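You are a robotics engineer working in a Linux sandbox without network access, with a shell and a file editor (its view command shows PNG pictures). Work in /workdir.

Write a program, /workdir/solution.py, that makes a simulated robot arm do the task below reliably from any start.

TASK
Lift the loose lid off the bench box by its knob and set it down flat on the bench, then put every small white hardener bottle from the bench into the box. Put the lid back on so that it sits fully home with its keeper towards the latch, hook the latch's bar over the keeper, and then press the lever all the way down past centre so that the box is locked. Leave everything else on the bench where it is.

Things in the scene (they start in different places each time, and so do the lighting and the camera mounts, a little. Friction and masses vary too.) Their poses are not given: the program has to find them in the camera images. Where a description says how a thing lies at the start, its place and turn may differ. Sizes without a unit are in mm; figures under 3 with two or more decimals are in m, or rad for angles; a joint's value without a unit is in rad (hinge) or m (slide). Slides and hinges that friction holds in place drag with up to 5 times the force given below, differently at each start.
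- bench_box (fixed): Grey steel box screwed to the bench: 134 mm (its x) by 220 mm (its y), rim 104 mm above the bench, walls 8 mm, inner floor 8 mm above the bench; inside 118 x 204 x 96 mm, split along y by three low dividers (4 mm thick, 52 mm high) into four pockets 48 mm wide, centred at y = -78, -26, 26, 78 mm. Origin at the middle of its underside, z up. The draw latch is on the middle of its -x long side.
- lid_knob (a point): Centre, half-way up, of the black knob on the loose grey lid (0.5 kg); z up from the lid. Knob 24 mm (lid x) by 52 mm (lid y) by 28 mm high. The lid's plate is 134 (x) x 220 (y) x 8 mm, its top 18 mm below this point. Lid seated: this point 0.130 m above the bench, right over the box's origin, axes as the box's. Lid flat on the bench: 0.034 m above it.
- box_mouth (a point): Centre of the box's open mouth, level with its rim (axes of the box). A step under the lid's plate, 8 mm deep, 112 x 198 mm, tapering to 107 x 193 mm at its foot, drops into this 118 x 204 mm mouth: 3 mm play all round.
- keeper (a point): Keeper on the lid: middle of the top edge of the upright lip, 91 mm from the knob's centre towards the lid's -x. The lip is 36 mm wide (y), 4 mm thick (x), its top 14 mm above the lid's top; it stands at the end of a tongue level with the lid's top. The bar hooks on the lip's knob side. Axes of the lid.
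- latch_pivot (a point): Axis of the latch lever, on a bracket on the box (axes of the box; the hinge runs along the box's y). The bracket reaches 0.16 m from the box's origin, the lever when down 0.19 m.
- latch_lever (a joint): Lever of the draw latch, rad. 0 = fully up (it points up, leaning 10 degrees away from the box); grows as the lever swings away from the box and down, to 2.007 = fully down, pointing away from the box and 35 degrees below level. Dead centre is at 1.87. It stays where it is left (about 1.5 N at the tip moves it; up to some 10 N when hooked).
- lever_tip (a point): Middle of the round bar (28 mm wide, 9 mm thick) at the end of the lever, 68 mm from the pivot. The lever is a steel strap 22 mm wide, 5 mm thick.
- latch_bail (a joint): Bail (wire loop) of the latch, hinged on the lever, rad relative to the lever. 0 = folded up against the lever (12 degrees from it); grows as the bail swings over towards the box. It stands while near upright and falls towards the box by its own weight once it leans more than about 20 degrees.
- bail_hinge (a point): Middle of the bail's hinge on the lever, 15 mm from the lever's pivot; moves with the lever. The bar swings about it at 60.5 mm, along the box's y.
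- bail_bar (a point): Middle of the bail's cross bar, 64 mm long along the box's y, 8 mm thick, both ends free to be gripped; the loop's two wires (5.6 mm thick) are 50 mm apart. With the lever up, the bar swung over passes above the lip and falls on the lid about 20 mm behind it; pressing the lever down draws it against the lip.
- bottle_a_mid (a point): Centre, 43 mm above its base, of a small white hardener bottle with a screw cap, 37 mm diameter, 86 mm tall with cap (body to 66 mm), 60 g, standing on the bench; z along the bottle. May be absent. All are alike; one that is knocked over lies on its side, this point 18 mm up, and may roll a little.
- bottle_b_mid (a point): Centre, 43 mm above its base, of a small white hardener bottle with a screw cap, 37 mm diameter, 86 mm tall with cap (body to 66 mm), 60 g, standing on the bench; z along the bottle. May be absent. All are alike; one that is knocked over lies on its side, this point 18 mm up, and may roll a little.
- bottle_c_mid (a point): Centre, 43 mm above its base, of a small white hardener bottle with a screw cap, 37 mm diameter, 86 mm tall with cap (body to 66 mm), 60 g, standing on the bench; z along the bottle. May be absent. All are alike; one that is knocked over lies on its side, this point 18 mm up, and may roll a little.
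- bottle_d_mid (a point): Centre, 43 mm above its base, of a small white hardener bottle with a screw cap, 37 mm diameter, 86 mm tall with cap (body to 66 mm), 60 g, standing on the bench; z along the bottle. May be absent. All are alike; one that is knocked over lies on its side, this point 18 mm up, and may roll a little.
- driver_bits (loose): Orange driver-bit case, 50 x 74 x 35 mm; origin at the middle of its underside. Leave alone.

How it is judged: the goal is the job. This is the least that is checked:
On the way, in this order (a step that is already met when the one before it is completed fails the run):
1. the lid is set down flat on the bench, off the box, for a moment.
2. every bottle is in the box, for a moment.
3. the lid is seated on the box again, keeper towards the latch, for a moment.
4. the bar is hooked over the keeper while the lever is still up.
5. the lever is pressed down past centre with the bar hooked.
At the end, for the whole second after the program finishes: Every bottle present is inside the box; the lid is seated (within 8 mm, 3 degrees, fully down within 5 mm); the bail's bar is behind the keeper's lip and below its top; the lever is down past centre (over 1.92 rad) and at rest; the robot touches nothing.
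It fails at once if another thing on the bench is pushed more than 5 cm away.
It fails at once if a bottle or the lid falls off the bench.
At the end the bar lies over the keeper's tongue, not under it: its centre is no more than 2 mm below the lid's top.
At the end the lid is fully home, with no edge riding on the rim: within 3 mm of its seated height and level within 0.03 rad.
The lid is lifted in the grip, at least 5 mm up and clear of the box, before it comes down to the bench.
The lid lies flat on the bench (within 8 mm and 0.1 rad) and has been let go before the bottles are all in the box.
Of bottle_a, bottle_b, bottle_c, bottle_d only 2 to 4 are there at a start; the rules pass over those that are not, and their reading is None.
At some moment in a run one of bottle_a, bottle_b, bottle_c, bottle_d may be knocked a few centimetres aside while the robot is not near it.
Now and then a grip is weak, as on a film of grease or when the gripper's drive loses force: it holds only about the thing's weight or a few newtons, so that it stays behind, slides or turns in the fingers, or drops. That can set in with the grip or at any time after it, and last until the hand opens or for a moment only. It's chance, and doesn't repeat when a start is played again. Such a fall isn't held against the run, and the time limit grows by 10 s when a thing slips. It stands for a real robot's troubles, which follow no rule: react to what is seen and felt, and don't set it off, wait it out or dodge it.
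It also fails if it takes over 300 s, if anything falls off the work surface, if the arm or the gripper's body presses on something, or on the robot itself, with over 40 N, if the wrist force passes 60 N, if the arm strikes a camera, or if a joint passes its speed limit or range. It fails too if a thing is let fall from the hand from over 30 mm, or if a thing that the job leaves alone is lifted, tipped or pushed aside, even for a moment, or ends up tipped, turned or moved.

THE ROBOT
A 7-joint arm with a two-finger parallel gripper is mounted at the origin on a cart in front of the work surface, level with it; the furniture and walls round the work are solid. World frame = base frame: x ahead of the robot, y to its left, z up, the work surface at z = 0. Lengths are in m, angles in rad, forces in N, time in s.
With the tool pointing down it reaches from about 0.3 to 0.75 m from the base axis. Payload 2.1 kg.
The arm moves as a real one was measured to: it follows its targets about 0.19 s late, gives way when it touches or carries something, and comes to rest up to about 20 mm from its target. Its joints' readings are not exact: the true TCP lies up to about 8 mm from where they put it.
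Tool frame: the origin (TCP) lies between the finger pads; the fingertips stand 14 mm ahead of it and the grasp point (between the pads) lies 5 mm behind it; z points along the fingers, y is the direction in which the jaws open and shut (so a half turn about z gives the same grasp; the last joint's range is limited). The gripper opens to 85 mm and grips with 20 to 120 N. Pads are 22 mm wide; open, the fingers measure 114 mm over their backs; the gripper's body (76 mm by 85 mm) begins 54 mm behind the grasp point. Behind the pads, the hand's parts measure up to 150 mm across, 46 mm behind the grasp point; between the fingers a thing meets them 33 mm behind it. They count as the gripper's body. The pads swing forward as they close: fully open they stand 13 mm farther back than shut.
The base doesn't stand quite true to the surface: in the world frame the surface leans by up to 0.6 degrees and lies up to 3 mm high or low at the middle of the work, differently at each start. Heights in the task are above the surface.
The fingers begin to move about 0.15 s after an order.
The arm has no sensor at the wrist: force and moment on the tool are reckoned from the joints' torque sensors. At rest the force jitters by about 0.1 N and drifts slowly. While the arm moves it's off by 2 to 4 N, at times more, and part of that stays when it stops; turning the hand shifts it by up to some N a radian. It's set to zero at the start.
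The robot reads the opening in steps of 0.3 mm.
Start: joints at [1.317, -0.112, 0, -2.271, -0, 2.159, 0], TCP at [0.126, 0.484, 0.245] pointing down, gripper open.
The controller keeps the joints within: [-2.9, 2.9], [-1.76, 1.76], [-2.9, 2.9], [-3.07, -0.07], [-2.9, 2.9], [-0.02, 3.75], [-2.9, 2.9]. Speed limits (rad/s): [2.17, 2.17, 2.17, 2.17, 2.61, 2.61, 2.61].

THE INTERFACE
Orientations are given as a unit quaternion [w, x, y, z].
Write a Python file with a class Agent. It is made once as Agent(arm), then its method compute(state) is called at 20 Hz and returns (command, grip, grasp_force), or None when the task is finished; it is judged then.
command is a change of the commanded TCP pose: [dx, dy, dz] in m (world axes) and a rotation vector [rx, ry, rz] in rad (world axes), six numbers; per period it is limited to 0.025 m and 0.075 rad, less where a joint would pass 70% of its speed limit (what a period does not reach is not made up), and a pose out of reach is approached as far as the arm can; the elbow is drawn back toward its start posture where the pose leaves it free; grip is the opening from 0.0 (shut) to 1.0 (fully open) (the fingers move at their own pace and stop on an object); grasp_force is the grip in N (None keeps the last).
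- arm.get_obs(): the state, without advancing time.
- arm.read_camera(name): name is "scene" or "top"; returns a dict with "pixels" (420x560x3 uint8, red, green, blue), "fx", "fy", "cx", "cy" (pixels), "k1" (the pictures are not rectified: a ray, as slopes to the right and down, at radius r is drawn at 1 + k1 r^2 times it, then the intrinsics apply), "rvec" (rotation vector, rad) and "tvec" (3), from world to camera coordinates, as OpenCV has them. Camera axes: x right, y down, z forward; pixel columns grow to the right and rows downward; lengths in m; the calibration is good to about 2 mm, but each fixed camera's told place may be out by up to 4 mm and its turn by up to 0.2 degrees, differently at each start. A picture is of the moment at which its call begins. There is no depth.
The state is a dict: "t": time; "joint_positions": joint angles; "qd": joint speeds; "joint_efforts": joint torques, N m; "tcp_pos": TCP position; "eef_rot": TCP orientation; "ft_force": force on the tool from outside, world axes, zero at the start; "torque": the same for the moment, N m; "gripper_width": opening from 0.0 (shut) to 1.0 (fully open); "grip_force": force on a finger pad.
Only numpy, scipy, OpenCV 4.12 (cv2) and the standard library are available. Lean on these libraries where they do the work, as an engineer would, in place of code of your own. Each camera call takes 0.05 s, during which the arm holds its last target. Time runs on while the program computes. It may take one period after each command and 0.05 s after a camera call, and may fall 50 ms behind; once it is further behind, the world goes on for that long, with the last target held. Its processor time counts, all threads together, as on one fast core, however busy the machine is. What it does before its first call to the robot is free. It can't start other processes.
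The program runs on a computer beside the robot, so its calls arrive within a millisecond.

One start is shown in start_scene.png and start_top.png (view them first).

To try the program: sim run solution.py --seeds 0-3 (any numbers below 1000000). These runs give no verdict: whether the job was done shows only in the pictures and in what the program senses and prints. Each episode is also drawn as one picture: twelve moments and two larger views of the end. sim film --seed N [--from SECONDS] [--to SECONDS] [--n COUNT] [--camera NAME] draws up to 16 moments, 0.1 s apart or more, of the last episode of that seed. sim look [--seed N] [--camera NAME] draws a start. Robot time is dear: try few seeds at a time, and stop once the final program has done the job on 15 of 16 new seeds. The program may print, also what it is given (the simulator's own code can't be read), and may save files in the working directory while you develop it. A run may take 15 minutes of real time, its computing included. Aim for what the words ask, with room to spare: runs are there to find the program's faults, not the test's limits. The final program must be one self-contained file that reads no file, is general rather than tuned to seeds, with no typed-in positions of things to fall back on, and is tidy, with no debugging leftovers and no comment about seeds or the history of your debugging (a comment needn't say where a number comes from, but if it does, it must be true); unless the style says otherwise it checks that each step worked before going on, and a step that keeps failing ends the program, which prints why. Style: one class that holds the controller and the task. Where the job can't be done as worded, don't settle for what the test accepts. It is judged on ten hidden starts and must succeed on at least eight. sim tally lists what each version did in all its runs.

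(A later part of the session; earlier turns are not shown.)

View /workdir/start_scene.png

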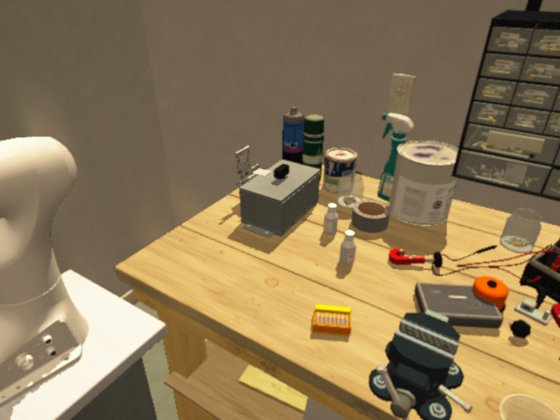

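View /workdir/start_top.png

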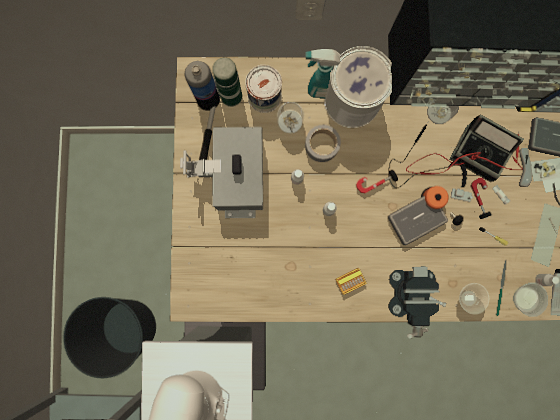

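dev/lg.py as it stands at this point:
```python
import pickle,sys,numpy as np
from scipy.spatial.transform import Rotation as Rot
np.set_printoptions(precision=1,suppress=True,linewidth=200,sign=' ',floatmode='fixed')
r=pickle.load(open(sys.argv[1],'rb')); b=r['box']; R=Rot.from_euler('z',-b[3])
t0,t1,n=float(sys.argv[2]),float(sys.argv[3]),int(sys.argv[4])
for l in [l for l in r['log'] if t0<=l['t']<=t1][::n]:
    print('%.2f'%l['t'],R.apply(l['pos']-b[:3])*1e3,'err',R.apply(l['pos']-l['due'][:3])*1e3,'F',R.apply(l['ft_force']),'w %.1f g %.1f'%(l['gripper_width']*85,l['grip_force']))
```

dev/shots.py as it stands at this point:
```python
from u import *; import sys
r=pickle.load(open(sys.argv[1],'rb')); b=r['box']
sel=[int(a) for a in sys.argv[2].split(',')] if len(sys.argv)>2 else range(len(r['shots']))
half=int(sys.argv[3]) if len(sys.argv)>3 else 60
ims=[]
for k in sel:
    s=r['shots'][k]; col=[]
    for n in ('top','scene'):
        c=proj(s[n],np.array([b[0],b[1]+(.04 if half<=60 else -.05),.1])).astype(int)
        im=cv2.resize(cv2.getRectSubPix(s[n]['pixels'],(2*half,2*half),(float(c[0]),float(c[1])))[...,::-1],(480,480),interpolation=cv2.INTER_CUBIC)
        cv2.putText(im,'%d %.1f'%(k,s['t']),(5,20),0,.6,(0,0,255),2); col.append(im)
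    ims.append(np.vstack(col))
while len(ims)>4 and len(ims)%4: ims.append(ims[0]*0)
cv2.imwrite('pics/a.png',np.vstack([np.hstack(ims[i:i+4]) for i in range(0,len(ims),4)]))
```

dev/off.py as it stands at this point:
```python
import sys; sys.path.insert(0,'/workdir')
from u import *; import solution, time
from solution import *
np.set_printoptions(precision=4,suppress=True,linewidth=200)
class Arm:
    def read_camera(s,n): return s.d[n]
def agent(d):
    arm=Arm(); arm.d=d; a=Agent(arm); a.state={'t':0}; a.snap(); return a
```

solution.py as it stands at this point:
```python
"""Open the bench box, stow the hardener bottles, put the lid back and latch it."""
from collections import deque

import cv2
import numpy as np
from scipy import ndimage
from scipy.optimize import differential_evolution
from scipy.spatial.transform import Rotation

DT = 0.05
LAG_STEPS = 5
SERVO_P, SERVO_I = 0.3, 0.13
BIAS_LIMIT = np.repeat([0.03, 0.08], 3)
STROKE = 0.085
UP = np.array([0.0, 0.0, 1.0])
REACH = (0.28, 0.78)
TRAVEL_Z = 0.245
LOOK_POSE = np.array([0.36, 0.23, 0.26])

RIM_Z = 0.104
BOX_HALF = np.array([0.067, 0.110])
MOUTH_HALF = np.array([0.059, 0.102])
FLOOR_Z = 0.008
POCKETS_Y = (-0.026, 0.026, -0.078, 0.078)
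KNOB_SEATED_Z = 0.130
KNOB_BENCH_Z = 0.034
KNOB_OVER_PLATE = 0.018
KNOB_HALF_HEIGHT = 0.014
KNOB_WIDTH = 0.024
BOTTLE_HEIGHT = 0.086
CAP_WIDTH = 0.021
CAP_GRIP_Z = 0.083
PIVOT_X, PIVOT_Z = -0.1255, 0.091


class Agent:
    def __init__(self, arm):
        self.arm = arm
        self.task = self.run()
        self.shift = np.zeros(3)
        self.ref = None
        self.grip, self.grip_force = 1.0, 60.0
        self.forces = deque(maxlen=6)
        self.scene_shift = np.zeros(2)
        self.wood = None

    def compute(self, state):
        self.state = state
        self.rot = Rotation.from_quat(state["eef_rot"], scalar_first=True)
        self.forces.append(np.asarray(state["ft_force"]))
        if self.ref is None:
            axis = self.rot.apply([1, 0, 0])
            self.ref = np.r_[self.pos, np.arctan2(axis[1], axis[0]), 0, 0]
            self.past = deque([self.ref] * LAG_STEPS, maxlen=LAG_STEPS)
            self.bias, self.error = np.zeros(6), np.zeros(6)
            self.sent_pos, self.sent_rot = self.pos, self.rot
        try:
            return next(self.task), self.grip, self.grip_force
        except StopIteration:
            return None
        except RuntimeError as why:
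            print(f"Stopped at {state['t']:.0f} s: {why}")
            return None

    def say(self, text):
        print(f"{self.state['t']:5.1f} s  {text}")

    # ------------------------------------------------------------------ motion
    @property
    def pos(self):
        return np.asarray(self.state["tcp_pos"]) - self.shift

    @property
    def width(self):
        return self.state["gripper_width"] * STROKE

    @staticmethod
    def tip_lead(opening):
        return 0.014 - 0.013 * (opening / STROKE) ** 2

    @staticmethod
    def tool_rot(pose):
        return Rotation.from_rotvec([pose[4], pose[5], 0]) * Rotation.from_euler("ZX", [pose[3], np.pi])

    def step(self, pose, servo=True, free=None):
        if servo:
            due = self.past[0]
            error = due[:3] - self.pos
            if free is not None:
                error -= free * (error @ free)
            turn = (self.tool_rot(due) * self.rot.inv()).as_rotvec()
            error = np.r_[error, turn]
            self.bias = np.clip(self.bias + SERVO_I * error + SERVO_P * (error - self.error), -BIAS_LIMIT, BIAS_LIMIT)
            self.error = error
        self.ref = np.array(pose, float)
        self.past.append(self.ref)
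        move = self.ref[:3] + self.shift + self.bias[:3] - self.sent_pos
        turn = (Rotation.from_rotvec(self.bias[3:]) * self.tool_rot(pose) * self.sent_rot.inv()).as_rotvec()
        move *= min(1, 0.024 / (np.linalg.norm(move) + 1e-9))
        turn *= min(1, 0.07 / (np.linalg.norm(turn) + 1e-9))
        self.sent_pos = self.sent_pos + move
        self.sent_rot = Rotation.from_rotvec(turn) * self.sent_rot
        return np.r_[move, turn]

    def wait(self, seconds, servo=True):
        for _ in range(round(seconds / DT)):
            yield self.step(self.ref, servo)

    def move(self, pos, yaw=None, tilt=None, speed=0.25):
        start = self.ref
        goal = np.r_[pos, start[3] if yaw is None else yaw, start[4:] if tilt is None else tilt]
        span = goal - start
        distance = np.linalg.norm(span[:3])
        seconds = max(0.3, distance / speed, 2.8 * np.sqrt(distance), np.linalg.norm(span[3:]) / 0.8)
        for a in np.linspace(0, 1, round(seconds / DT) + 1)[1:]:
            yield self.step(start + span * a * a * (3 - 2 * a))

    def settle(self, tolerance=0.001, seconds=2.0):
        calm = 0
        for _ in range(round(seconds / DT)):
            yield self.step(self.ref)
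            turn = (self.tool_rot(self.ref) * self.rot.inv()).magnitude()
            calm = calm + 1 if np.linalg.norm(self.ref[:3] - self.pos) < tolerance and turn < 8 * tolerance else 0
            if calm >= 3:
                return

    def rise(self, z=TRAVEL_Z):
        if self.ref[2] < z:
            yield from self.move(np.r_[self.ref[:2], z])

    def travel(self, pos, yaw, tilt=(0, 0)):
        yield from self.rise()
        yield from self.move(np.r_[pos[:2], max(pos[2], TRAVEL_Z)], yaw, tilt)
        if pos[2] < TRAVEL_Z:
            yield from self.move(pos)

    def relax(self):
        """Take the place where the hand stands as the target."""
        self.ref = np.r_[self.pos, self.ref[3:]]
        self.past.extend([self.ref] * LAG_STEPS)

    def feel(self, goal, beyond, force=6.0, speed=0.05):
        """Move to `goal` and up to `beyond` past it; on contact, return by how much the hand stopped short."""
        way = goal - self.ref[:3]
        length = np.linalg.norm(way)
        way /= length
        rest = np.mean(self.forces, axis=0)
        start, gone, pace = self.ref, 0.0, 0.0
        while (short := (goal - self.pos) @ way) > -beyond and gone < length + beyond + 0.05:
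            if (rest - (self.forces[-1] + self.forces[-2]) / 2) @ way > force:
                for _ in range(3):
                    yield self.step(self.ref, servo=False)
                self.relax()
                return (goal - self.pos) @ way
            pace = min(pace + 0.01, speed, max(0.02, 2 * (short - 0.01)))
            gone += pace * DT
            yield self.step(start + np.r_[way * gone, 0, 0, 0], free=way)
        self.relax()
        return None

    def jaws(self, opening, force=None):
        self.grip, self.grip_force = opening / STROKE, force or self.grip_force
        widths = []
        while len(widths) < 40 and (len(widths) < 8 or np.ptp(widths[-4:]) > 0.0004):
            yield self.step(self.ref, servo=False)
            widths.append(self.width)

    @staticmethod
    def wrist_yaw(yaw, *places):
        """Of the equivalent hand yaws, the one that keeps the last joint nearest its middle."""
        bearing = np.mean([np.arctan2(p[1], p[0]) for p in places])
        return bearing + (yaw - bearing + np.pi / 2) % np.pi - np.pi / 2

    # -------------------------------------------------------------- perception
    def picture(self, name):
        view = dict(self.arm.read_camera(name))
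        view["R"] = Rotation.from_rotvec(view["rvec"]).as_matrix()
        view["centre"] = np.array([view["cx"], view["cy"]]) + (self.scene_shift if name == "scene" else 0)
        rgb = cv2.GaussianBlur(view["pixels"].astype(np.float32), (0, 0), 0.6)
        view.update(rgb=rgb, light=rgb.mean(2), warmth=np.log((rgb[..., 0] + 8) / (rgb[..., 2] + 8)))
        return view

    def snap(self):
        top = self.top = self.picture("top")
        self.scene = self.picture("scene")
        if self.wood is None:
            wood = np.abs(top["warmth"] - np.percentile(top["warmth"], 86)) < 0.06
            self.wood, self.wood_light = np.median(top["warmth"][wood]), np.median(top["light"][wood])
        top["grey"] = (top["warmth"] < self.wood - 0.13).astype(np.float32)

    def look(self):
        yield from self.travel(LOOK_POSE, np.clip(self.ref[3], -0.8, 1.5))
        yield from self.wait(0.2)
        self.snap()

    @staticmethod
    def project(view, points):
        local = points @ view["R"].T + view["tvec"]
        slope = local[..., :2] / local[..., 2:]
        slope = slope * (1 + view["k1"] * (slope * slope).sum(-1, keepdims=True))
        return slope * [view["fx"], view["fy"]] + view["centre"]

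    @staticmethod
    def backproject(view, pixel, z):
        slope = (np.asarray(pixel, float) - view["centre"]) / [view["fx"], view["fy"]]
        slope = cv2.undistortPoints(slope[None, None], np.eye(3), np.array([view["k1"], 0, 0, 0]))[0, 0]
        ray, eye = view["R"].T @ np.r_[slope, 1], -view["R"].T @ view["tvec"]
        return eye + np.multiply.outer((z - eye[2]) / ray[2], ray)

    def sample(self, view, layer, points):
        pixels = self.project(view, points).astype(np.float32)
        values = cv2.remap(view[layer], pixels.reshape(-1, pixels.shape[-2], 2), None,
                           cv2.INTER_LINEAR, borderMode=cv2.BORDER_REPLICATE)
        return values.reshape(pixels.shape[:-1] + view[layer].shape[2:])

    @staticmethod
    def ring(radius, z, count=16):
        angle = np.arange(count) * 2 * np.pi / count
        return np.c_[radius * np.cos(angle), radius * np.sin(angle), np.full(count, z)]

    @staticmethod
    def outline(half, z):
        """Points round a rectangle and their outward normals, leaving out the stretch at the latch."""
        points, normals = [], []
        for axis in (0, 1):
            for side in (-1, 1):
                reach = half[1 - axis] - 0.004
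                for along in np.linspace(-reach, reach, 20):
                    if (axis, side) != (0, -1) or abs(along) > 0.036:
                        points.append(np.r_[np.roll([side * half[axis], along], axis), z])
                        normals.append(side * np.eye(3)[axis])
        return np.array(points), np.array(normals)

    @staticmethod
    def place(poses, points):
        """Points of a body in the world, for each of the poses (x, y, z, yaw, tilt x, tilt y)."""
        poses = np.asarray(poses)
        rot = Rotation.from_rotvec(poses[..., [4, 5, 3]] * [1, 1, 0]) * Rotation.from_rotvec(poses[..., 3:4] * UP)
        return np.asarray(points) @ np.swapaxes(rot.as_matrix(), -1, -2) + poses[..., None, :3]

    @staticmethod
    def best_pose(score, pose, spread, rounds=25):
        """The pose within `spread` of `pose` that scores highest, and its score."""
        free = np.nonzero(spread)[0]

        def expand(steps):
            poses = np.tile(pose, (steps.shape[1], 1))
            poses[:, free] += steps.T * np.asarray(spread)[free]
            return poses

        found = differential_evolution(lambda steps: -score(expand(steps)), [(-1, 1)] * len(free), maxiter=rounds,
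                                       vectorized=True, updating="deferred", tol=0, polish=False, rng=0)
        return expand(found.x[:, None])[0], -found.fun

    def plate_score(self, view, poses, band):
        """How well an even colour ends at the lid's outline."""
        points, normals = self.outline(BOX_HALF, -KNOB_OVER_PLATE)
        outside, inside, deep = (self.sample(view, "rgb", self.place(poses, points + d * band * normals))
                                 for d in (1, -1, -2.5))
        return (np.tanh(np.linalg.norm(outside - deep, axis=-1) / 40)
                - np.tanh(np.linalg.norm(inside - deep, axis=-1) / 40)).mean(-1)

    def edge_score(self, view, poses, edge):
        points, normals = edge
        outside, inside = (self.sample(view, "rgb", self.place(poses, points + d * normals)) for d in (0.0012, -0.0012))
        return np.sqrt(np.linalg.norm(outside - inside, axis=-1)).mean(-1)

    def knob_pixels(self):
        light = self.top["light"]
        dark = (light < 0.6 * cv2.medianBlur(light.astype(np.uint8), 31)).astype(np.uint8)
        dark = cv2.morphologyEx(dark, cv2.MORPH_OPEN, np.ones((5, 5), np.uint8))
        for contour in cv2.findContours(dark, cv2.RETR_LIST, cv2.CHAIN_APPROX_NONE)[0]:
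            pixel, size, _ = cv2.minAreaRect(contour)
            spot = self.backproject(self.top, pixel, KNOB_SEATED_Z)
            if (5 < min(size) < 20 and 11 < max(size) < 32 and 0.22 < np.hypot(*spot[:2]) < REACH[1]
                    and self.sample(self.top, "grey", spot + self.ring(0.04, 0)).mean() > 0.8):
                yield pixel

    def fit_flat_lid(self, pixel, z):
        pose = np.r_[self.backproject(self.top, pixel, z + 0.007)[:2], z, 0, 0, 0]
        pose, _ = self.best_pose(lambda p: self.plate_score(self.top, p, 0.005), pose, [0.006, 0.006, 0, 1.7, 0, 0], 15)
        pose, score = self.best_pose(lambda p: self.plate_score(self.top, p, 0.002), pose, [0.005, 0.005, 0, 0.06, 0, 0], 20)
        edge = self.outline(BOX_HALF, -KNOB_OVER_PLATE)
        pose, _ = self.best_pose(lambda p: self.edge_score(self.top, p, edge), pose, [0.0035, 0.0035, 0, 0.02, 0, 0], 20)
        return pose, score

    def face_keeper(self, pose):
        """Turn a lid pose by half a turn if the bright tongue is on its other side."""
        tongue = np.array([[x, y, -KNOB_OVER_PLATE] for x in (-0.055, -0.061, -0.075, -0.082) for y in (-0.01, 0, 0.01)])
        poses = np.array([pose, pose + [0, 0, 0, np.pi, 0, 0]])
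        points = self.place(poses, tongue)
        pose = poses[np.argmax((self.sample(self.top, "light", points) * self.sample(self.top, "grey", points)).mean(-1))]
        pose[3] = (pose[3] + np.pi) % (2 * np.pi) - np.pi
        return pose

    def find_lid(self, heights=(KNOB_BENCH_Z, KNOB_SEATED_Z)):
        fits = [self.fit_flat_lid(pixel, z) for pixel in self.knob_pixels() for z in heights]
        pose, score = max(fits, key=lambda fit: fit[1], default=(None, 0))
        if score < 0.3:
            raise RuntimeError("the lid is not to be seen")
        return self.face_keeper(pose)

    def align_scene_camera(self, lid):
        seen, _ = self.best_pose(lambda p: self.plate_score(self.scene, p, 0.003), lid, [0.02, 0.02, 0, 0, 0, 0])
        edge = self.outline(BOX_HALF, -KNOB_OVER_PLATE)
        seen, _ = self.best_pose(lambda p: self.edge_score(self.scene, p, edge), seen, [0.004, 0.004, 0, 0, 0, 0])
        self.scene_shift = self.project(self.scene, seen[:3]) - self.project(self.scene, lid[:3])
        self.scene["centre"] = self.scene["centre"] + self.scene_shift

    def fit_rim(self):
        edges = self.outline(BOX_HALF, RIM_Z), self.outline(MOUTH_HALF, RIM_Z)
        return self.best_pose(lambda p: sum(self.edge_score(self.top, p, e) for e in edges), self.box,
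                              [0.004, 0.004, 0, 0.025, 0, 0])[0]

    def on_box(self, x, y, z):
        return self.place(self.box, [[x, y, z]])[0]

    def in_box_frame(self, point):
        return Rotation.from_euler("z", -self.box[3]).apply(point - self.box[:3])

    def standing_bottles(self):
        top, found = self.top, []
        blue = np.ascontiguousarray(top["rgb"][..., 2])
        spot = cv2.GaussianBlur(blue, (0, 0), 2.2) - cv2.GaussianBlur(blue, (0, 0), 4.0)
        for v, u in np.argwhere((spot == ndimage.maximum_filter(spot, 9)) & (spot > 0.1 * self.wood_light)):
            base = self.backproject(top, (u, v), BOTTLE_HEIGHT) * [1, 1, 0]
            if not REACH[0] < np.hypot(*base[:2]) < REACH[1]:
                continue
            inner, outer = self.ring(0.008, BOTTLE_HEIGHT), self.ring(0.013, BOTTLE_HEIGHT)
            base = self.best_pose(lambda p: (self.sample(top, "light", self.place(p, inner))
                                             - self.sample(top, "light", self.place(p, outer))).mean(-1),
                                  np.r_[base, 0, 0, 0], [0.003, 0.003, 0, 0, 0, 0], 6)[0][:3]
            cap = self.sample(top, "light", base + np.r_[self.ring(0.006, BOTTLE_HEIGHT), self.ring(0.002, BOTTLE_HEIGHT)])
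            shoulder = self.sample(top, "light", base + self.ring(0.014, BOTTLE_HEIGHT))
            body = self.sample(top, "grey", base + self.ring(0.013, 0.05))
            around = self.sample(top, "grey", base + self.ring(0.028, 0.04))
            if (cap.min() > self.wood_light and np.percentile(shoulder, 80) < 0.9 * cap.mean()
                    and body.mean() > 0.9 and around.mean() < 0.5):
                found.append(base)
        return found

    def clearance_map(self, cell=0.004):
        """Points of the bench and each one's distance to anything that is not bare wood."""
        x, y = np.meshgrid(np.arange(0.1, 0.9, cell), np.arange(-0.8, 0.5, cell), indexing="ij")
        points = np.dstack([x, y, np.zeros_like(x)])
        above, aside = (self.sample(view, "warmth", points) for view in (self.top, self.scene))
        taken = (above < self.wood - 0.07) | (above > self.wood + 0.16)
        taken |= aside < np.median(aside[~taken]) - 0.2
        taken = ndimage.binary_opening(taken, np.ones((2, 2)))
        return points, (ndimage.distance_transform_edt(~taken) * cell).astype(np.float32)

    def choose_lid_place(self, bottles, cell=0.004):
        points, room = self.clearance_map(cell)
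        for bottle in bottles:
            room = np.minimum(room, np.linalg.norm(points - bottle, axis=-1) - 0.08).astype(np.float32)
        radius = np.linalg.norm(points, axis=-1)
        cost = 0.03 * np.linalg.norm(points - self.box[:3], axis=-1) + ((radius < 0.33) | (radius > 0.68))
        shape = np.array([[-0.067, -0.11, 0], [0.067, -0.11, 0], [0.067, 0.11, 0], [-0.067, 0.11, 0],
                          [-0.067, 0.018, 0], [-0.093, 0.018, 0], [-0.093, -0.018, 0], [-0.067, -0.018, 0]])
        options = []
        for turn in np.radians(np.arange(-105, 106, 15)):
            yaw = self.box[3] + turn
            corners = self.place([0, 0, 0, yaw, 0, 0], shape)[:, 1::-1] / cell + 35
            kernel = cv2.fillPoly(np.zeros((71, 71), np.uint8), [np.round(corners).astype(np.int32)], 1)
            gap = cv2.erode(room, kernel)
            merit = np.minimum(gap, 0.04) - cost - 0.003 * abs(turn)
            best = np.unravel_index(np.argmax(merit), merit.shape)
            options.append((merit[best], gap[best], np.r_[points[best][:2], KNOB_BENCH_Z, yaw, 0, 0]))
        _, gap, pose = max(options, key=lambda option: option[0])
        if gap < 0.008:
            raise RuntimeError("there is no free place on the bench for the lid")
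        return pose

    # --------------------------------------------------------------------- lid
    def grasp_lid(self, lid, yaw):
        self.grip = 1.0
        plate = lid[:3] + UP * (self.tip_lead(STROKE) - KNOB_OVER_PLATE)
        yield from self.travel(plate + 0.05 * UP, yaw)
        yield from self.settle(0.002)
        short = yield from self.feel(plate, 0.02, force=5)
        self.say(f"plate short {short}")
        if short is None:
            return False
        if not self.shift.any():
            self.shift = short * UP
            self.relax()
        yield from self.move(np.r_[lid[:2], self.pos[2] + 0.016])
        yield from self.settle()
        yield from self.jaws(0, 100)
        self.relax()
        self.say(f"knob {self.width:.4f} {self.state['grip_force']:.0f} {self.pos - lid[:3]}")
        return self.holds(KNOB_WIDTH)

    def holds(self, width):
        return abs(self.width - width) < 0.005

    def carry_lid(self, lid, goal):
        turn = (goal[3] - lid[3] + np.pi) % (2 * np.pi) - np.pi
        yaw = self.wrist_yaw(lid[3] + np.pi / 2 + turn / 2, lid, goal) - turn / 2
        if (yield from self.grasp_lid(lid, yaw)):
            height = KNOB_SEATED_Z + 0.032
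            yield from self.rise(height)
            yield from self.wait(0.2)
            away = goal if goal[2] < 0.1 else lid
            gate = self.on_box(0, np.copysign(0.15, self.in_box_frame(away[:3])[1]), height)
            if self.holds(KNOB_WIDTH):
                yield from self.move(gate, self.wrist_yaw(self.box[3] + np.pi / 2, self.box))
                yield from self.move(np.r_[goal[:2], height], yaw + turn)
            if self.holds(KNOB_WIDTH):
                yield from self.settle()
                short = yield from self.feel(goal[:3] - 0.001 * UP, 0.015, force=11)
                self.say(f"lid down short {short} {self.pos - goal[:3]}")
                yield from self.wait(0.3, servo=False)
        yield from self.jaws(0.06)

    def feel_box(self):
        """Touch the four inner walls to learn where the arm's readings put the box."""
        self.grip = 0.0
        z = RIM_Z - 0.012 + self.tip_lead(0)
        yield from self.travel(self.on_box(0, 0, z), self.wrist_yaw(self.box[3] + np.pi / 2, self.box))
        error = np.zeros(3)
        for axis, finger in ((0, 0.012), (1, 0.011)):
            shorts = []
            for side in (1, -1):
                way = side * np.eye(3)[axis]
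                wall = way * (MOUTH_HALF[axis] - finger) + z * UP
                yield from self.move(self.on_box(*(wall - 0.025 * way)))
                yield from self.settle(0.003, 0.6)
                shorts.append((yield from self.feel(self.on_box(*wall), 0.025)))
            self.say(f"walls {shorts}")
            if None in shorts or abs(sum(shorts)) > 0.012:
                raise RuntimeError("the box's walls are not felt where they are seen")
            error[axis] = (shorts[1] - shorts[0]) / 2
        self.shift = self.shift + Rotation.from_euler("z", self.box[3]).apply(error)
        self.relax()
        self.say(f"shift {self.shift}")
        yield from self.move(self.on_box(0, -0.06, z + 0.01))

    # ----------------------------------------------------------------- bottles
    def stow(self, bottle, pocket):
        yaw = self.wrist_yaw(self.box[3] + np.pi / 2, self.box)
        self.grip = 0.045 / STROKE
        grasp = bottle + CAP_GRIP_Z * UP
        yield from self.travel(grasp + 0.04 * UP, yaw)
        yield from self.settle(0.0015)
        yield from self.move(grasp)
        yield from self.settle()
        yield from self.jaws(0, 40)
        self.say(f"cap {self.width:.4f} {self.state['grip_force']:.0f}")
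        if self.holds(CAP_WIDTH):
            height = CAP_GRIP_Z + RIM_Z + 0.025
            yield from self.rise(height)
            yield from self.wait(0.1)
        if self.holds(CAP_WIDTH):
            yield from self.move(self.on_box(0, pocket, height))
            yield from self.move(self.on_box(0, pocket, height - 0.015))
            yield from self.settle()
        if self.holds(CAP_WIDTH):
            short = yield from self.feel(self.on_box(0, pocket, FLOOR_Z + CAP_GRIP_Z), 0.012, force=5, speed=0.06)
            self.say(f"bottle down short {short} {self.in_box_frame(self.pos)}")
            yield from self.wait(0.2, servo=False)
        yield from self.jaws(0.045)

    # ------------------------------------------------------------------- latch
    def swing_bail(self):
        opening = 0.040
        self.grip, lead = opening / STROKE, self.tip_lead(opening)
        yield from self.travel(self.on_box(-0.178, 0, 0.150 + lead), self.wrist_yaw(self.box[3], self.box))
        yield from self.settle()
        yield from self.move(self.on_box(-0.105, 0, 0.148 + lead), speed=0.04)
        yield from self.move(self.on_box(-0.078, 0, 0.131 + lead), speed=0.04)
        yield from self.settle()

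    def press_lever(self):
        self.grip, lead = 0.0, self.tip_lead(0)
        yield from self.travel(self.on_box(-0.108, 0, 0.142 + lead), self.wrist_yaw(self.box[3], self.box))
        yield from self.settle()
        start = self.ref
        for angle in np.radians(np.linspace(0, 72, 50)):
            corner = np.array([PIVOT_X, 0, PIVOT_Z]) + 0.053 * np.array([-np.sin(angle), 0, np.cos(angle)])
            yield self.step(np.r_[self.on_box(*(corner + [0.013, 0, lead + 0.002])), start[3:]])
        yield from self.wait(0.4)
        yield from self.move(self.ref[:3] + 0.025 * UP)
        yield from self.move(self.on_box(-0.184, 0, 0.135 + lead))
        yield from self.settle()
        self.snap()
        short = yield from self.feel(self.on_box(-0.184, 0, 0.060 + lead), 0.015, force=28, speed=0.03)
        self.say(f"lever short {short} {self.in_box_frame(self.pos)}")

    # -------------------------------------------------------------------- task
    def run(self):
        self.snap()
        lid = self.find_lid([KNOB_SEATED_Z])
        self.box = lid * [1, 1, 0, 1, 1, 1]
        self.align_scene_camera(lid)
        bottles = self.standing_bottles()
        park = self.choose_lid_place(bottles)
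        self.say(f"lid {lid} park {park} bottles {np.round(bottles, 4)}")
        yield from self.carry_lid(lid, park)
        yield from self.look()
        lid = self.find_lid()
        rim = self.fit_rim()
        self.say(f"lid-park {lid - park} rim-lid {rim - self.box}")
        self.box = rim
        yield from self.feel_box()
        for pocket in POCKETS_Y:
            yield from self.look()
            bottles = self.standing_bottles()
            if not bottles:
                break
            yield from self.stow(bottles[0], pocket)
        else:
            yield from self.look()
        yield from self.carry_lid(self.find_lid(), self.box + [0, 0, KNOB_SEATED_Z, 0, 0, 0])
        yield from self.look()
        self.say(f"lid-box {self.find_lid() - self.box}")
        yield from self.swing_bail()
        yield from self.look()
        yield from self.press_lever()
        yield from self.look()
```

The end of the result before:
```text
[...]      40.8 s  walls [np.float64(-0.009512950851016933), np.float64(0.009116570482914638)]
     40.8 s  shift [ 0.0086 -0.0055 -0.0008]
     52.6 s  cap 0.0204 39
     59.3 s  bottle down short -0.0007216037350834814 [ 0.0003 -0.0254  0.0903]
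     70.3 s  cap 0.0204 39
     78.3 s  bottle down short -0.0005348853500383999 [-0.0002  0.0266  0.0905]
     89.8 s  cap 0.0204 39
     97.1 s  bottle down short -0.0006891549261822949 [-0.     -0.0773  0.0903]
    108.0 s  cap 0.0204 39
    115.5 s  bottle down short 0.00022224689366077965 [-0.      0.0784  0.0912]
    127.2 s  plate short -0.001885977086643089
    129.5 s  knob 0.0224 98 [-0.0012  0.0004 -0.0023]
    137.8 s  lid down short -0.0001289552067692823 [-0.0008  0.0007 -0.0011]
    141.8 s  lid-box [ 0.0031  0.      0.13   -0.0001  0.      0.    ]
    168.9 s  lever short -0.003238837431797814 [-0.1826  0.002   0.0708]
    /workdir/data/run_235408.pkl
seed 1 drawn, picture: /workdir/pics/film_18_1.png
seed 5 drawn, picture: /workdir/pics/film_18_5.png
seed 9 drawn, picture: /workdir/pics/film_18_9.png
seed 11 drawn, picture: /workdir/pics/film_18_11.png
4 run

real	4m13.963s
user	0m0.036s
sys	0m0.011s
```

```bash
cd /workdir; python3 dev/lg.py data/run_231893.pkl 89 92 2; echo; python3 dev/lg.py data/run_221615.pkl 113.6 116.4 2; echo;  python3 dev/lg.py data/run_221615.pkl 83 90 4; python3 dev/shots.py data/run_221615.pkl 2,3,4,5,6,7,8,0 100
```

View /workdir/pics/a.png

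```text
89.00 [ -66.8 -242.8   34.2] err [-0.0 -0.2  0.2] F [-1.4  1.1  0.4] w 65.9 g 0.0
89.10 [ -66.7 -242.8   34.2] err [ 0.0 -0.2  0.2] F [-1.6  0.9  0.4] w 51.4 g 0.0
89.20 [ -66.7 -242.8   34.1] err [ 0.0 -0.2  0.2] F [-1.7  0.7  0.4] w 35.9 g 0.0
89.30 [ -66.6 -242.2   34.8] err [ 0.1  0.4  0.9] F [ 0.1  4.0 -1.6] w 22.4 g 98.7
89.40 [ -67.1 -243.4   34.6] err [-0.3 -0.8  0.7] F [-2.9 -0.2  5.6] w 22.4 g 100.3
89.50 [ -67.1 -243.4   34.6] err [-0.0  0.0 -0.0] F [-2.1  1.6  0.6] w 22.4 g 99.3
89.60 [ -67.2 -243.6   34.5] err [-0.1 -0.2 -0.1] F [-2.2  1.5 -0.4] w 23.7 g 12.8
89.70 [ -67.1 -243.6   35.3] err [-0.0 -0.1 -2.9] F [-2.0  1.3 -0.6] w 23.7 g 11.1
89.80 [ -67.2 -243.5   39.3] err [-0.1 -0.1 -8.6] F [-2.5  2.3 -1.8] w 23.7 g 10.3
89.90 [ -67.5 -243.3   48.7] err [ -0.4   0.2 -13.4] F [ 0.1  2.1 -1.8] w 23.7 g 7.7
90.00 [ -68.0 -242.8   64.2] err [ -0.9   0.6 -15.2] F [-2.5  3.1 -2.5] w 23.4 g 8.9
90.10 [ -68.5 -242.2   84.6] err [ -1.4   1.2 -13.7] F [-0.4 -0.3 -2.3] w 8.2 g 0.0
90.20 [ -68.7 -241.6  107.5] err [-1.5  1.8 -9.7] F [-1.5  0.4  0.1] w 0.0 g 0.0
90.30 [ -68.8 -241.8  129.4] err [-1.6  1.6 -5.1] F [ 0.5  0.6 -0.9] w 0.0 g 0.0
90.40 [ -69.0 -243.1  147.4] err [-1.8  0.4 -1.4] F [-0.6  0.7 -0.2] w 0.0 g 0.0
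90.50 [ -69.2 -244.7  159.6] err [-2.1 -1.3  1.2] F [-1.1  0.4  0.9] w 0.0 g 0.0
90.60 [ -69.2 -245.8  165.6] err [-2.1 -2.3  3.6] F [-1.0  0.9  0.3] w 0.0 g 0.0
90.70 [ -69.0 -246.3  166.3] err [-1.9 -2.8  4.3] F [-1.3  2.4 -1.3] w 0.0 g 0.0
90.80 [ -69.0 -246.8  165.8] err [-1.9 -3.4  3.8] F [-1.1  1.8 -0.9] w 0.0 g 0.0
90.90 [ -69.0 -247.1  165.3] err [-1.9 -3.7  3.3] F [-1.1  1.8 -0.9] w 13.2 g 0.0
91.00 [ -68.9 -247.3  165.0] err [-1.8 -3.8  3.0] F [-2.0  2.4 -0.9] w 28.0 g 0.0
91.10 [ -68.7 -247.4  164.9] err [-1.6 -3.9  2.9] F [-2.2  1.5 -0.3] w 43.2 g 0.0
91.20 [ -68.6 -247.4  164.9] err [-1.5 -4.0  2.9] F [-1.8  1.8 -0.1] w 57.7 g 0.0
91.30 [ -68.5 -247.4  165.0] err [-1.4 -4.0  3.0] F [-2.0  2.2  0.0] w 60.0 g 0.0
91.40 [ -68.3 -247.5  165.0] err [-1.2 -4.0  3.0] F [-2.1  2.2 -0.1] w 60.0 g 0.0
91.50 [ -68.2 -247.5  165.0] err [-1.1 -4.1  3.0] F [-2.1  2.2  0.2] w 60.0 g 0.0
91.60 [ -68.2 -247.5  165.2] err [-1.0 -4.1  2.3] F [-2.3  2.3 -0.6] w 60.0 g 0.0
91.70 [ -67.9 -247.3  167.5] err [-0.8 -3.8 -2.2] F [-1.3  1.5 -0.1] w 60.0 g 0.0
91.80 [ -67.2 -245.7  173.3] err [-0.1 -2.2 -7.9] F [-1.9  0.9 -0.1] w 60.0 g 0.0
91.90 [ -66.0 -243.2  183.7] err [  1.1   0.3 -12.1] F [-2.6  1.7 -0.8] w 60.0 g 0.0
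92.00 [ -65.0 -240.9  198.2] err [  2.1   2.6 -13.0] F [-1.3  2.3 -1.5] w 60.0 g 0.0

113.61 [-139.9 -203.2   33.0] err [ 0.5 -0.5 -0.0] F [ 1.8 -0.2 -1.5] w 58.6 g 0.0
113.71 [-139.9 -203.2   33.0] err [ 0.5 -0.5 -0.0] F [ 1.6 -0.2 -1.8] w 43.8 g 0.0
113.81 [-139.9 -203.2   33.0] err [ 0.5 -0.5 -0.0] F [ 1.5 -0.4 -1.7] w 28.0 g 0.0
113.91 [-139.8 -202.8   34.1] err [ 0.6 -0.0  1.0] F [ 0.9 -0.2 -5.8] w 22.4 g 97.7
114.01 [-140.1 -203.8   33.7] err [ 0.0  0.0  0.0] F [ 0.7 -0.8 -2.2] w 22.4 g 98.4
114.11 [-140.0 -203.7   33.8] err [ 0.1  0.1  0.2] F [ 0.9 -1.5 -2.1] w 23.1 g 51.9
114.21 [-139.8 -203.7   33.9] err [ 0.3  0.0 -0.7] F [ 0.0 -1.0 -3.8] w 23.7 g 23.6
114.31 [-139.7 -203.8   35.5] err [ 0.3 -0.0 -6.0] F [ 0.9  0.2 -5.3] w 23.7 g 22.2
114.41 [-139.5 -204.0   41.7] err [  0.6  -0.3 -12.0] F [ 2.9 -2.0 -5.8] w 23.4 g 18.1
114.51 [-139.7 -204.3   54.1] err [  0.4  -0.5 -15.8] F [ 1.8 -2.4 -5.0] w 23.4 g 14.4
114.61 [-139.9 -203.7   72.8] err [  0.2   0.0 -15.5] F [ 2.5  0.1 -3.1] w 15.5 g 0.0
114.71 [-140.6 -202.6   95.9] err [ -0.5   1.2 -11.6] F [ 1.0 -1.5 -1.3] w 0.7 g 0.0
114.81 [-141.3 -202.0  119.7] err [-1.2  1.8 -6.1] F [ 1.3 -0.8 -1.0] w 0.0 g 0.0
114.91 [-141.9 -202.8  140.4] err [-1.8  1.0 -1.5] F [ 0.6 -2.0 -0.7] w 0.0 g 0.0
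115.01 [-142.1 -204.6  155.5] err [-2.1 -0.8  1.3] F [ 0.8 -1.9 -0.7] w 0.0 g 0.0
115.11 [-142.0 -206.2  164.1] err [-1.9 -2.4  3.0] F [ 2.4 -1.4 -0.1] w 0.0 g 0.0
115.21 [-141.6 -207.0  166.5] err [-1.5 -3.2  4.5] F [ 1.2 -1.2 -1.6] w 0.0 g 0.0
115.31 [-141.4 -207.6  166.0] err [-1.3 -3.9  4.0] F [ 1.8 -2.5 -1.0] w 0.0 g 0.0
115.41 [-141.4 -208.0  165.3] err [-1.3 -4.3  3.3] F [ 1.5 -1.8 -1.3] w 5.9 g 0.0
115.51 [-141.4 -208.2  164.8] err [-1.4 -4.5  2.8] F [ 1.3 -2.6  0.1] w 20.8 g 0.0
115.61 [-141.5 -208.3  164.5] err [-1.4 -4.5  2.5] F [ 1.7 -1.9  0.8] w 35.6 g 0.0
115.71 [-141.4 -208.3  164.5] err [-1.4 -4.6  2.5] F [ 1.5 -2.3  0.8] w 50.4 g 0.0
115.81 [-141.4 -208.3  164.5] err [-1.3 -4.6  2.5] F [ 1.6 -2.2  0.7] w 60.0 g 0.0
115.91 [-141.4 -208.4  164.5] err [-1.3 -4.6  2.5] F [ 1.6 -1.8  0.4] w 60.0 g 0.0
116.01 [-141.4 -208.4  164.5] err [-1.3 -4.6  2.5] F [ 1.3 -2.0  0.7] w 60.0 g 0.0
116.11 [-141.4 -208.3  164.6] err [-1.3 -4.5  2.6] F [ 1.4 -1.9  0.6] w 60.0 g 0.0
116.21 [-141.3 -208.0  165.9] err [-1.3 -4.2  0.3] F [ 2.6 -2.2 -0.4] w 60.0 g 0.0
116.31 [-141.0 -206.6  170.0] err [-1.0 -2.9 -5.0] F [ 1.7 -3.0 -3.7] w 60.0 g 0.0

83.00 [-417.3 -196.0  260.5] err [-9.5 -0.3  1.5] F [ 1.6 -4.3 -1.0] w 45.1 g 0.0
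83.20 [-374.1 -186.0  257.2] err [-13.5   0.1  -0.4] F [ 1.6 -3.0 -2.1] w 45.1 g 0.0
83.40 [-313.4 -175.2  255.3] err [-13.3  -1.2  -0.6] F [ 2.0 -2.3 -3.0] w 45.1 g 0.0
83.60 [-244.9 -170.1  254.4] err [-13.7 -10.1   0.3] F [ 3.5 -2.6 -0.7] w 45.1 g 0.0
83.80 [-177.7 -162.4  254.4] err [-19.1 -17.1   2.4] F [ 1.3 -4.4 -1.2] w 45.1 g 0.0
84.00 [-109.6 -143.3  254.6] err [-22.3 -12.4   4.6] F [ 1.1 -3.4 -1.0] w 45.1 g 0.0
84.20 [ -39.1 -125.8  250.0] err [-17.1  -8.1   1.8] F [ 0.9 -2.4 -0.7] w 45.1 g 0.0
84.40 [  20.0 -109.1  244.2] err [-12.4  -2.4  -2.4] F [ 1.1 -2.5 -2.3] w 45.1 g 0.0
84.60 [ 64.3 -96.4 240.6] err [-6.9  2.5 -4.9] F [ 2.9 -2.9  1.4] w 45.1 g 0.0
84.80 [ 88.9 -92.7 240.7] err [-0.7  2.4 -4.3] F [ 3.9 -2.8  0.0] w 45.1 g 0.0
85.00 [ 92.4 -91.0 239.3] err [ 2.0  4.0  1.7] F [ 1.4 -3.5  0.2] w 45.1 g 0.0
85.20 [ 88.7 -91.8 224.1] err [-1.6  3.2 13.5] F [ 1.5 -2.3 -0.3] w 45.1 g 0.0
85.40 [ 90.0 -92.6 186.8] err [-0.3  2.4 12.0] F [ 1.6 -2.6 -1.5] w 45.1 g 0.0
85.60 [ 90.7 -95.3 145.7] err [ 0.3 -0.3  3.7] F [ 1.7 -2.8 -1.8] w 45.1 g 0.0
85.80 [ 90.3 -95.6 123.6] err [-0.1 -0.6 -0.3] F [ 0.6 -2.9 -2.5] w 45.1 g 0.0
86.00 [ 90.7 -93.9 121.7] err [ 0.4  1.1 -1.3] F [ 1.5 -3.0 -1.4] w 45.1 g 0.0
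86.20 [ 91.1 -93.3 120.2] err [ 0.7  1.7  4.5] F [ 1.5 -2.1  0.6] w 45.1 g 0.0
86.40 [ 90.5 -93.6 115.4] err [  0.2   1.4  20.3] F [ 2.3 -6.7 11.6] w 45.1 g 4.7
86.60 [ 90.5 -93.7 114.9] err [  0.1   1.3  31.9] F [ 0.3 -8.6 27.4] w 45.1 g 13.5
86.80 [ 90.4 -93.8 114.5] err [  0.1   1.2  31.5] F [ -1.5 -10.8  37.7] w 45.1 g 19.0
87.00 [ 90.4 -93.8 114.4] err [  0.1   1.2  31.4] F [ -1.5 -10.8  38.7] w 45.1 g 19.6
87.20 [ 90.3 -93.7 114.5] err [-0.0  1.3 31.5] F [-1.8 -9.9 38.5] w 45.1 g 19.4
87.40 [ 90.3 -93.5 114.6] err [-0.1  1.5 31.6] F [-1.7 -9.3 38.1] w 45.1 g 19.3
87.60 [ 90.3 -93.5 114.6] err [-0.1  1.5 31.6] F [ -1.9 -10.4  38.2] w 45.1 g 19.5
87.80 [ 90.3 -93.5 114.7] err [-0.1  1.5 31.7] F [ -2.2 -10.3  38.9] w 45.1 g 19.8
88.00 [ 90.3 -93.6 114.7] err [-0.0  1.4 31.7] F [ -3.0 -11.3  39.3] w 45.1 g 20.0
88.20 [ 90.3 -93.6 114.8] err [-0.0  1.4 31.8] F [ -3.2 -11.8  39.3] w 45.1 g 20.2
88.40 [ 90.3 -93.6 114.7] err [-0.0  1.4 31.7] F [ -3.1 -11.5  40.5] w 45.1 g 20.2
88.60 [ 90.3 -93.7 114.7] err [-0.1  1.3 31.7] F [ -2.7 -11.0  39.9] w 45.1 g 20.1
88.80 [ 77.3 -93.0 117.1] err [-13.0   2.0  34.1] F [-14.0 -11.0  42.4] w 17.1 g 21.0
89.00 [ 68.9 -92.8 117.1] err [-21.4   2.2  34.1] F [-12.3 -10.9  40.7] w 0.0 g 20.2
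89.20 [ 68.9 -92.8 117.1] err [-21.4   2.2  34.1] F [-12.1 -11.0  40.2] w 0.0 g 20.0
89.40 [ 78.4 -93.4 117.0] err [-12.0   1.6  34.0] F [-4.1 -6.6 32.8] w 20.8 g 17.2
89.60 [ 90.3 -94.0 114.8] err [-0.0  1.0 31.8] F [-6.4 -7.2 36.6] w 45.1 g 18.8
89.80 [ 90.3 -94.0 114.8] err [-0.1  1.0 31.8] F [-4.0 -7.9 35.7] w 45.1 g 18.5
90.00 [ 90.3 -93.9 114.8] err [-0.1  1.1 28.4] F [-3.6 -7.2 32.9] w 45.1 g 17.0
```

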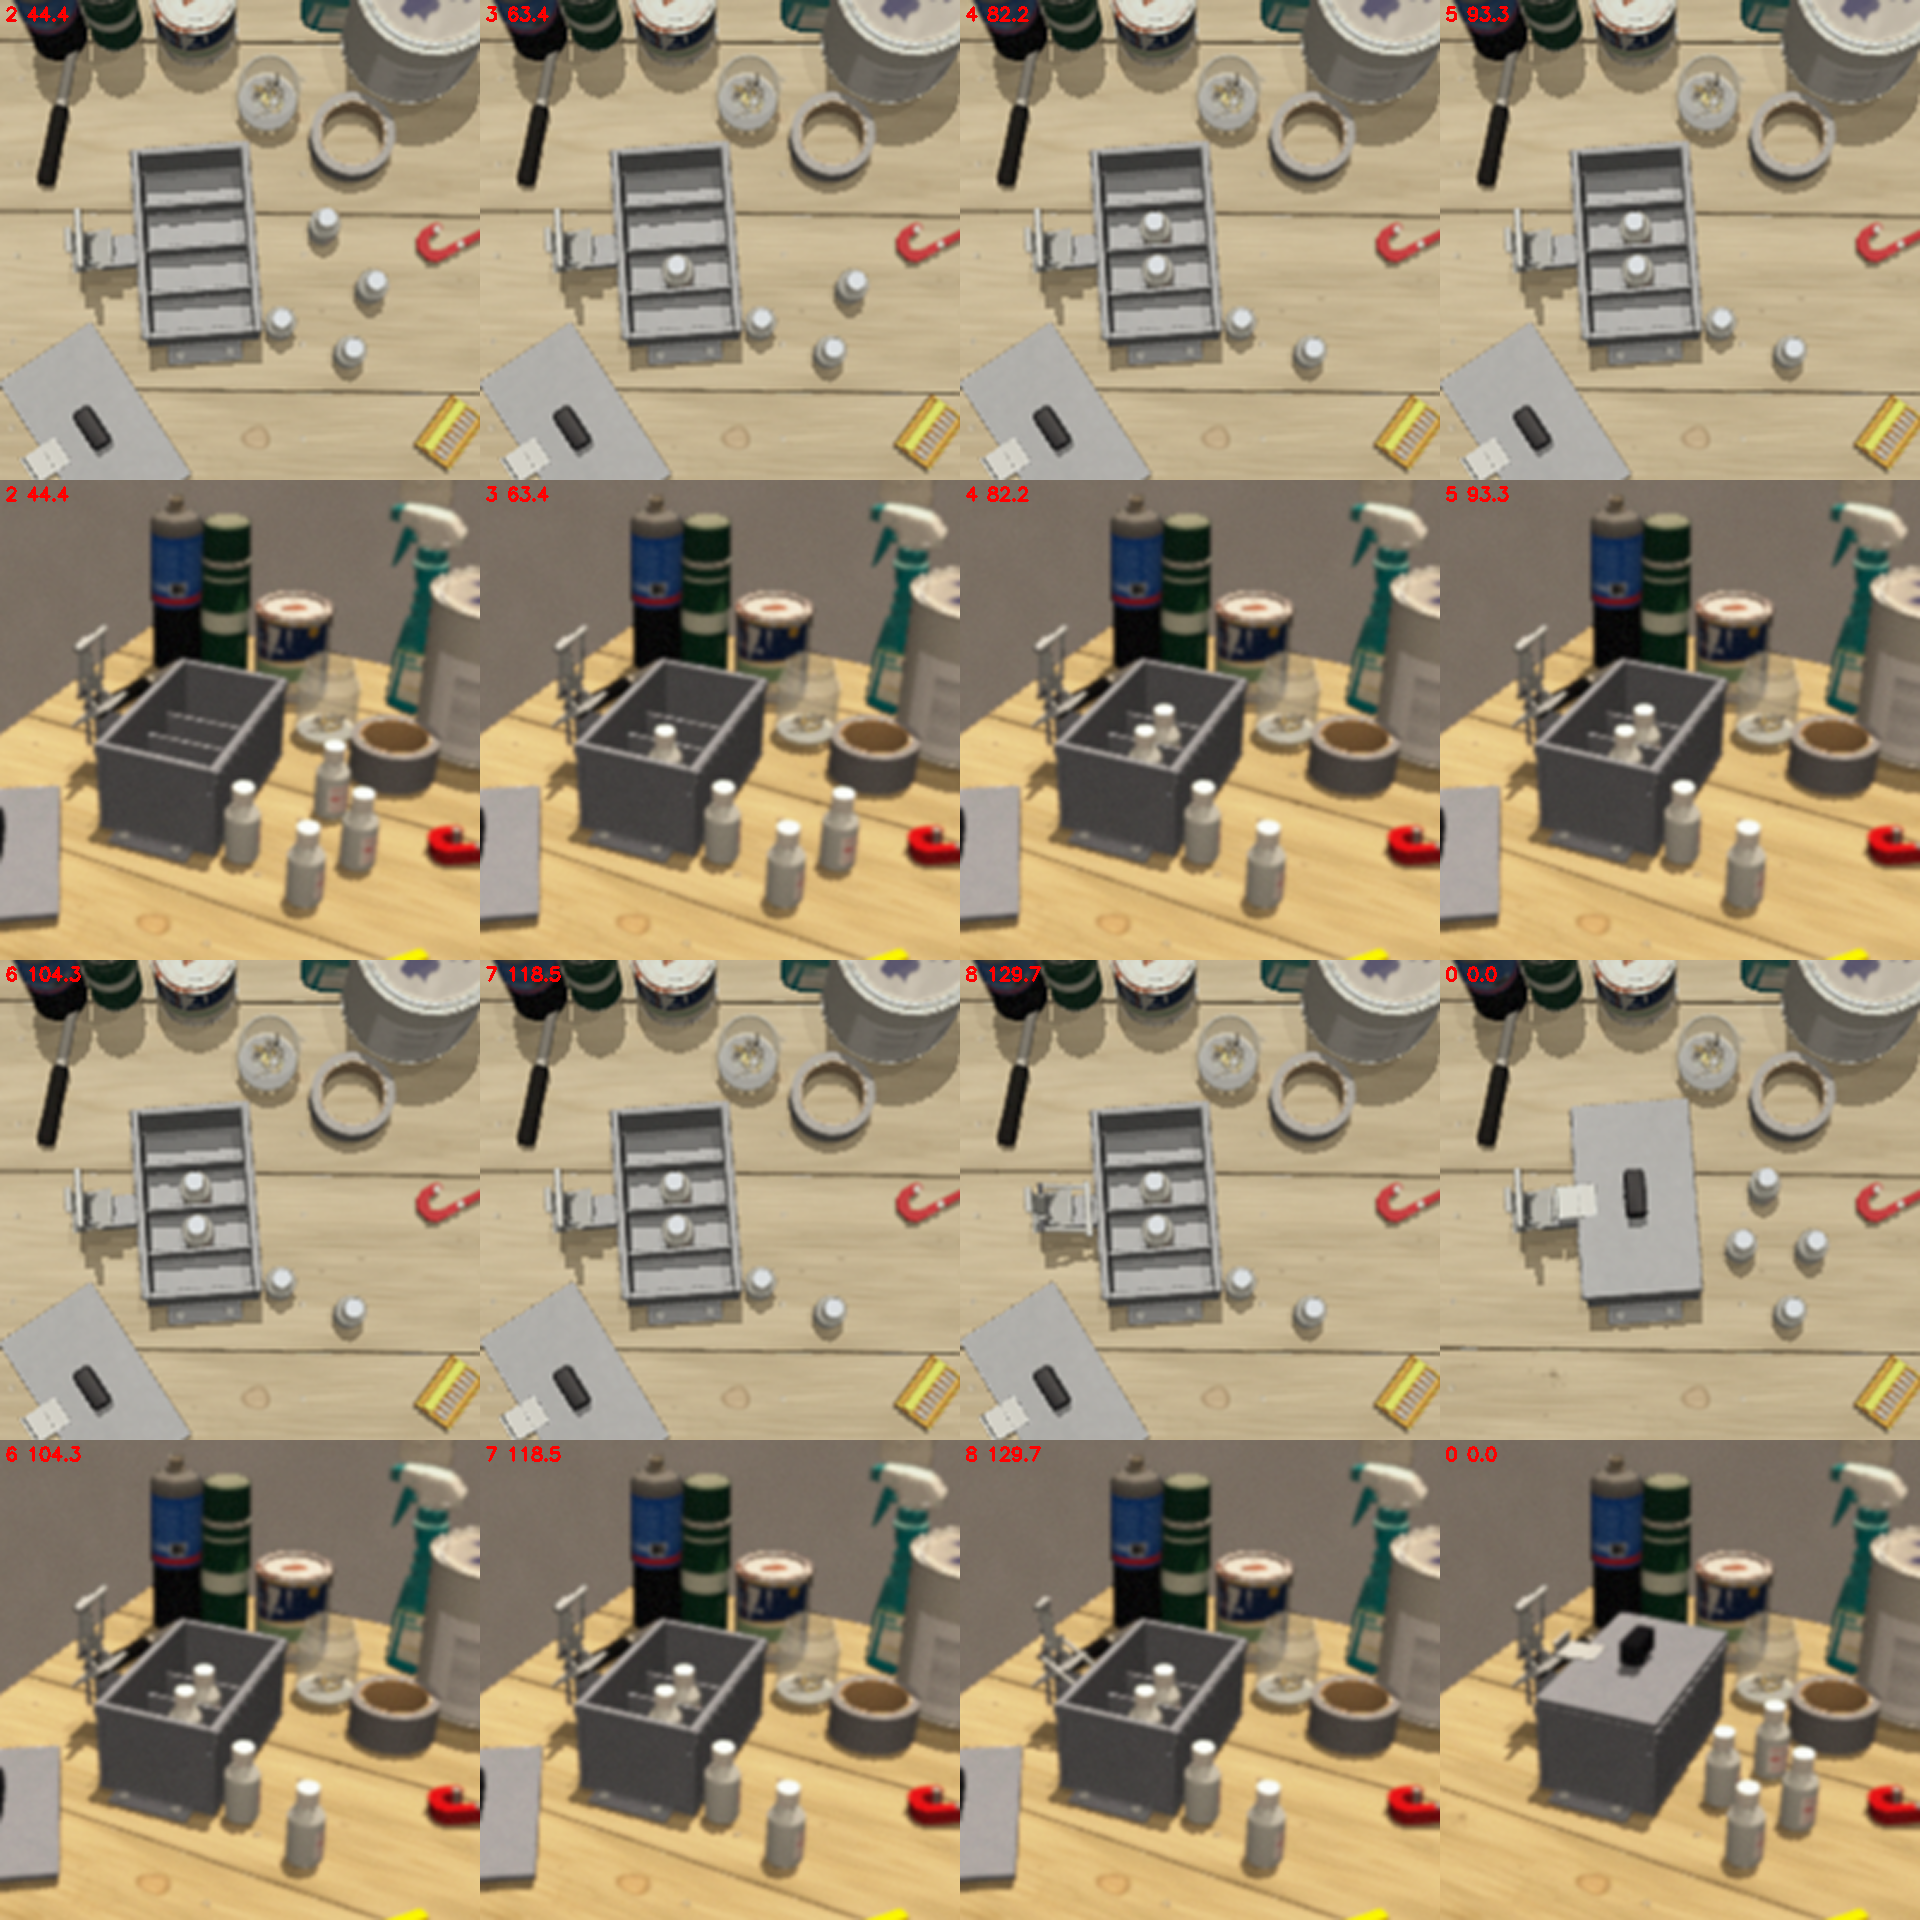

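```bash
cd /workdir; cat > dev/t4.py <<'E'
from off import *
for f in (222274,231893,227075,221615,235408):
    r=pickle.load(open(f'data/run_{f}.pkl','rb')); a=agent(r['shots'][0]); a.box=r['box']; a.scene_shift=r['scene_shift']
    src=[]
    n=sum('bottle down' in m[1] for m in r['msgs'])
    a.arm.d=r['shots'][2+n]; a.snap(); print(f,r['shift']*1e3)
    inner, outer = a.ring(0.008, .094), a.ring(0.013, .094)
    for y in POCKETS_Y[:n]:
        p,s=a.best_pose(lambda p:(a.sample(a.top,'light',a.place(p,inner))-a.sample(a.top,'light',a.place(p,outer))).mean(-1),np.r_[a.on_box(0,y,0),0,0,0],[.008,.008,0,0,0,0])
        print('   ',y,(a.in_box_frame(p[:3])-[0,y,0])*1e3,s)
    a.arm.d=r['shots'][1]; a.snap()
    zs=np.arange(.04,.075,.002)
    print('divider',zs[np.argmax([a.sample(a.scene,'light',a.place(a.box,[[x,y,z] for x in np.linspace(-.055,-.02,12) for y in (0,.052)])).mean() for z in zs])])
    a.arm.d=r['shots'][-1]; a.snap()
    if f in (222274,227075,235408):
      for k in (0,-4,-1):
        a.arm.d=r['shots'][k]; a.snap(); e=a.outline(BOX_HALF,-.018)
        p,s=a.best_pose(lambda p:a.edge_score(a.top,p,e)+a.edge_score(a.scene,p,e),a.find_lid([.13]),[.002,.002,.005,.01,.06,.06],40)
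        print('  lid',a.in_box_frame(p[:3])*1e3,p[3:]-a.box[3:])
E
python3 dev/t4.py
```

```text
222274 [-1.5333 -6.5346  4.0348]
    -0.026 [ 1.858  -7.3665  0.    ] 56.165924072265625
    0.026 [ 0.513  -0.6416  0.    ] 64.81107330322266
    -0.078 [ 2.3353 -2.5743  0.    ] 57.0914306640625
    0.078 [ 0.3091 -1.6979  0.    ] 72.10582733154297
divider 0.05800000000000002
  lid [  0.8298   0.0966 129.784 ] [-0.007   0.01   -0.0029]
  lid [  0.449    0.1039 131.0876] [-0.0047  0.0113 -0.0004]
  lid [ -3.2289   0.5825 130.8244] [-0.0084 -0.0044 -0.0019]
231893 [ 6.6473 -9.3798  0.1349]
    -0.026 [ 0.7205 -2.3475  0.    ] 71.22862243652344
    0.026 [-2.0701 -3.1977  0.    ] 82.84666442871094
divider 0.06000000000000002
227075 [ 4.7861 -5.9011  1.1696]
    -0.026 [ 7.4819 -0.379   0.    ] 28.26227569580078
    0.026 [ 0.4247 -4.2934  0.    ] 75.74935913085938
divider 0.06000000000000002
  lid [ -2.49     0.6621 129.4738] [0.0012 0.0148 0.0025]
  lid [ -0.3811   1.1964 130.6522] [-0.0024  0.0062  0.0021]
  lid [ -2.8025   0.5422 132.2232] [0.02   0.0066 0.0038]
221615 [-2.4502 -6.702  -0.2032]
    -0.026 [-2.0515 -0.826   0.    ] 75.99267578125
    0.026 [-1.3563 -2.5886  0.    ] 82.4967041015625
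divider 0.06000000000000002
235408 [ 8.6215 -5.5477 -0.8477]
    -0.026 [ 2.4702 -1.1645  0.    ] 75.86280822753906
    0.026 [-0.383  -3.7837  0.    ] 84.08741760253906
    -0.078 [0.5809 0.6484 0.    ] 70.37533569335938
    0.078 [-0.7585 -5.0144  0.    ] 86.88202667236328
divider 0.05800000000000002
  lid [ -1.2608   0.7509 129.3352] [-0.0008 -0.0157 -0.0044]
  lid [ -1.0551   3.1503 129.1919] [-0.0015 -0.0157 -0.0026]
  lid [ -3.7059   3.0507 129.6559] [-0.0053 -0.0253 -0.0013]
```

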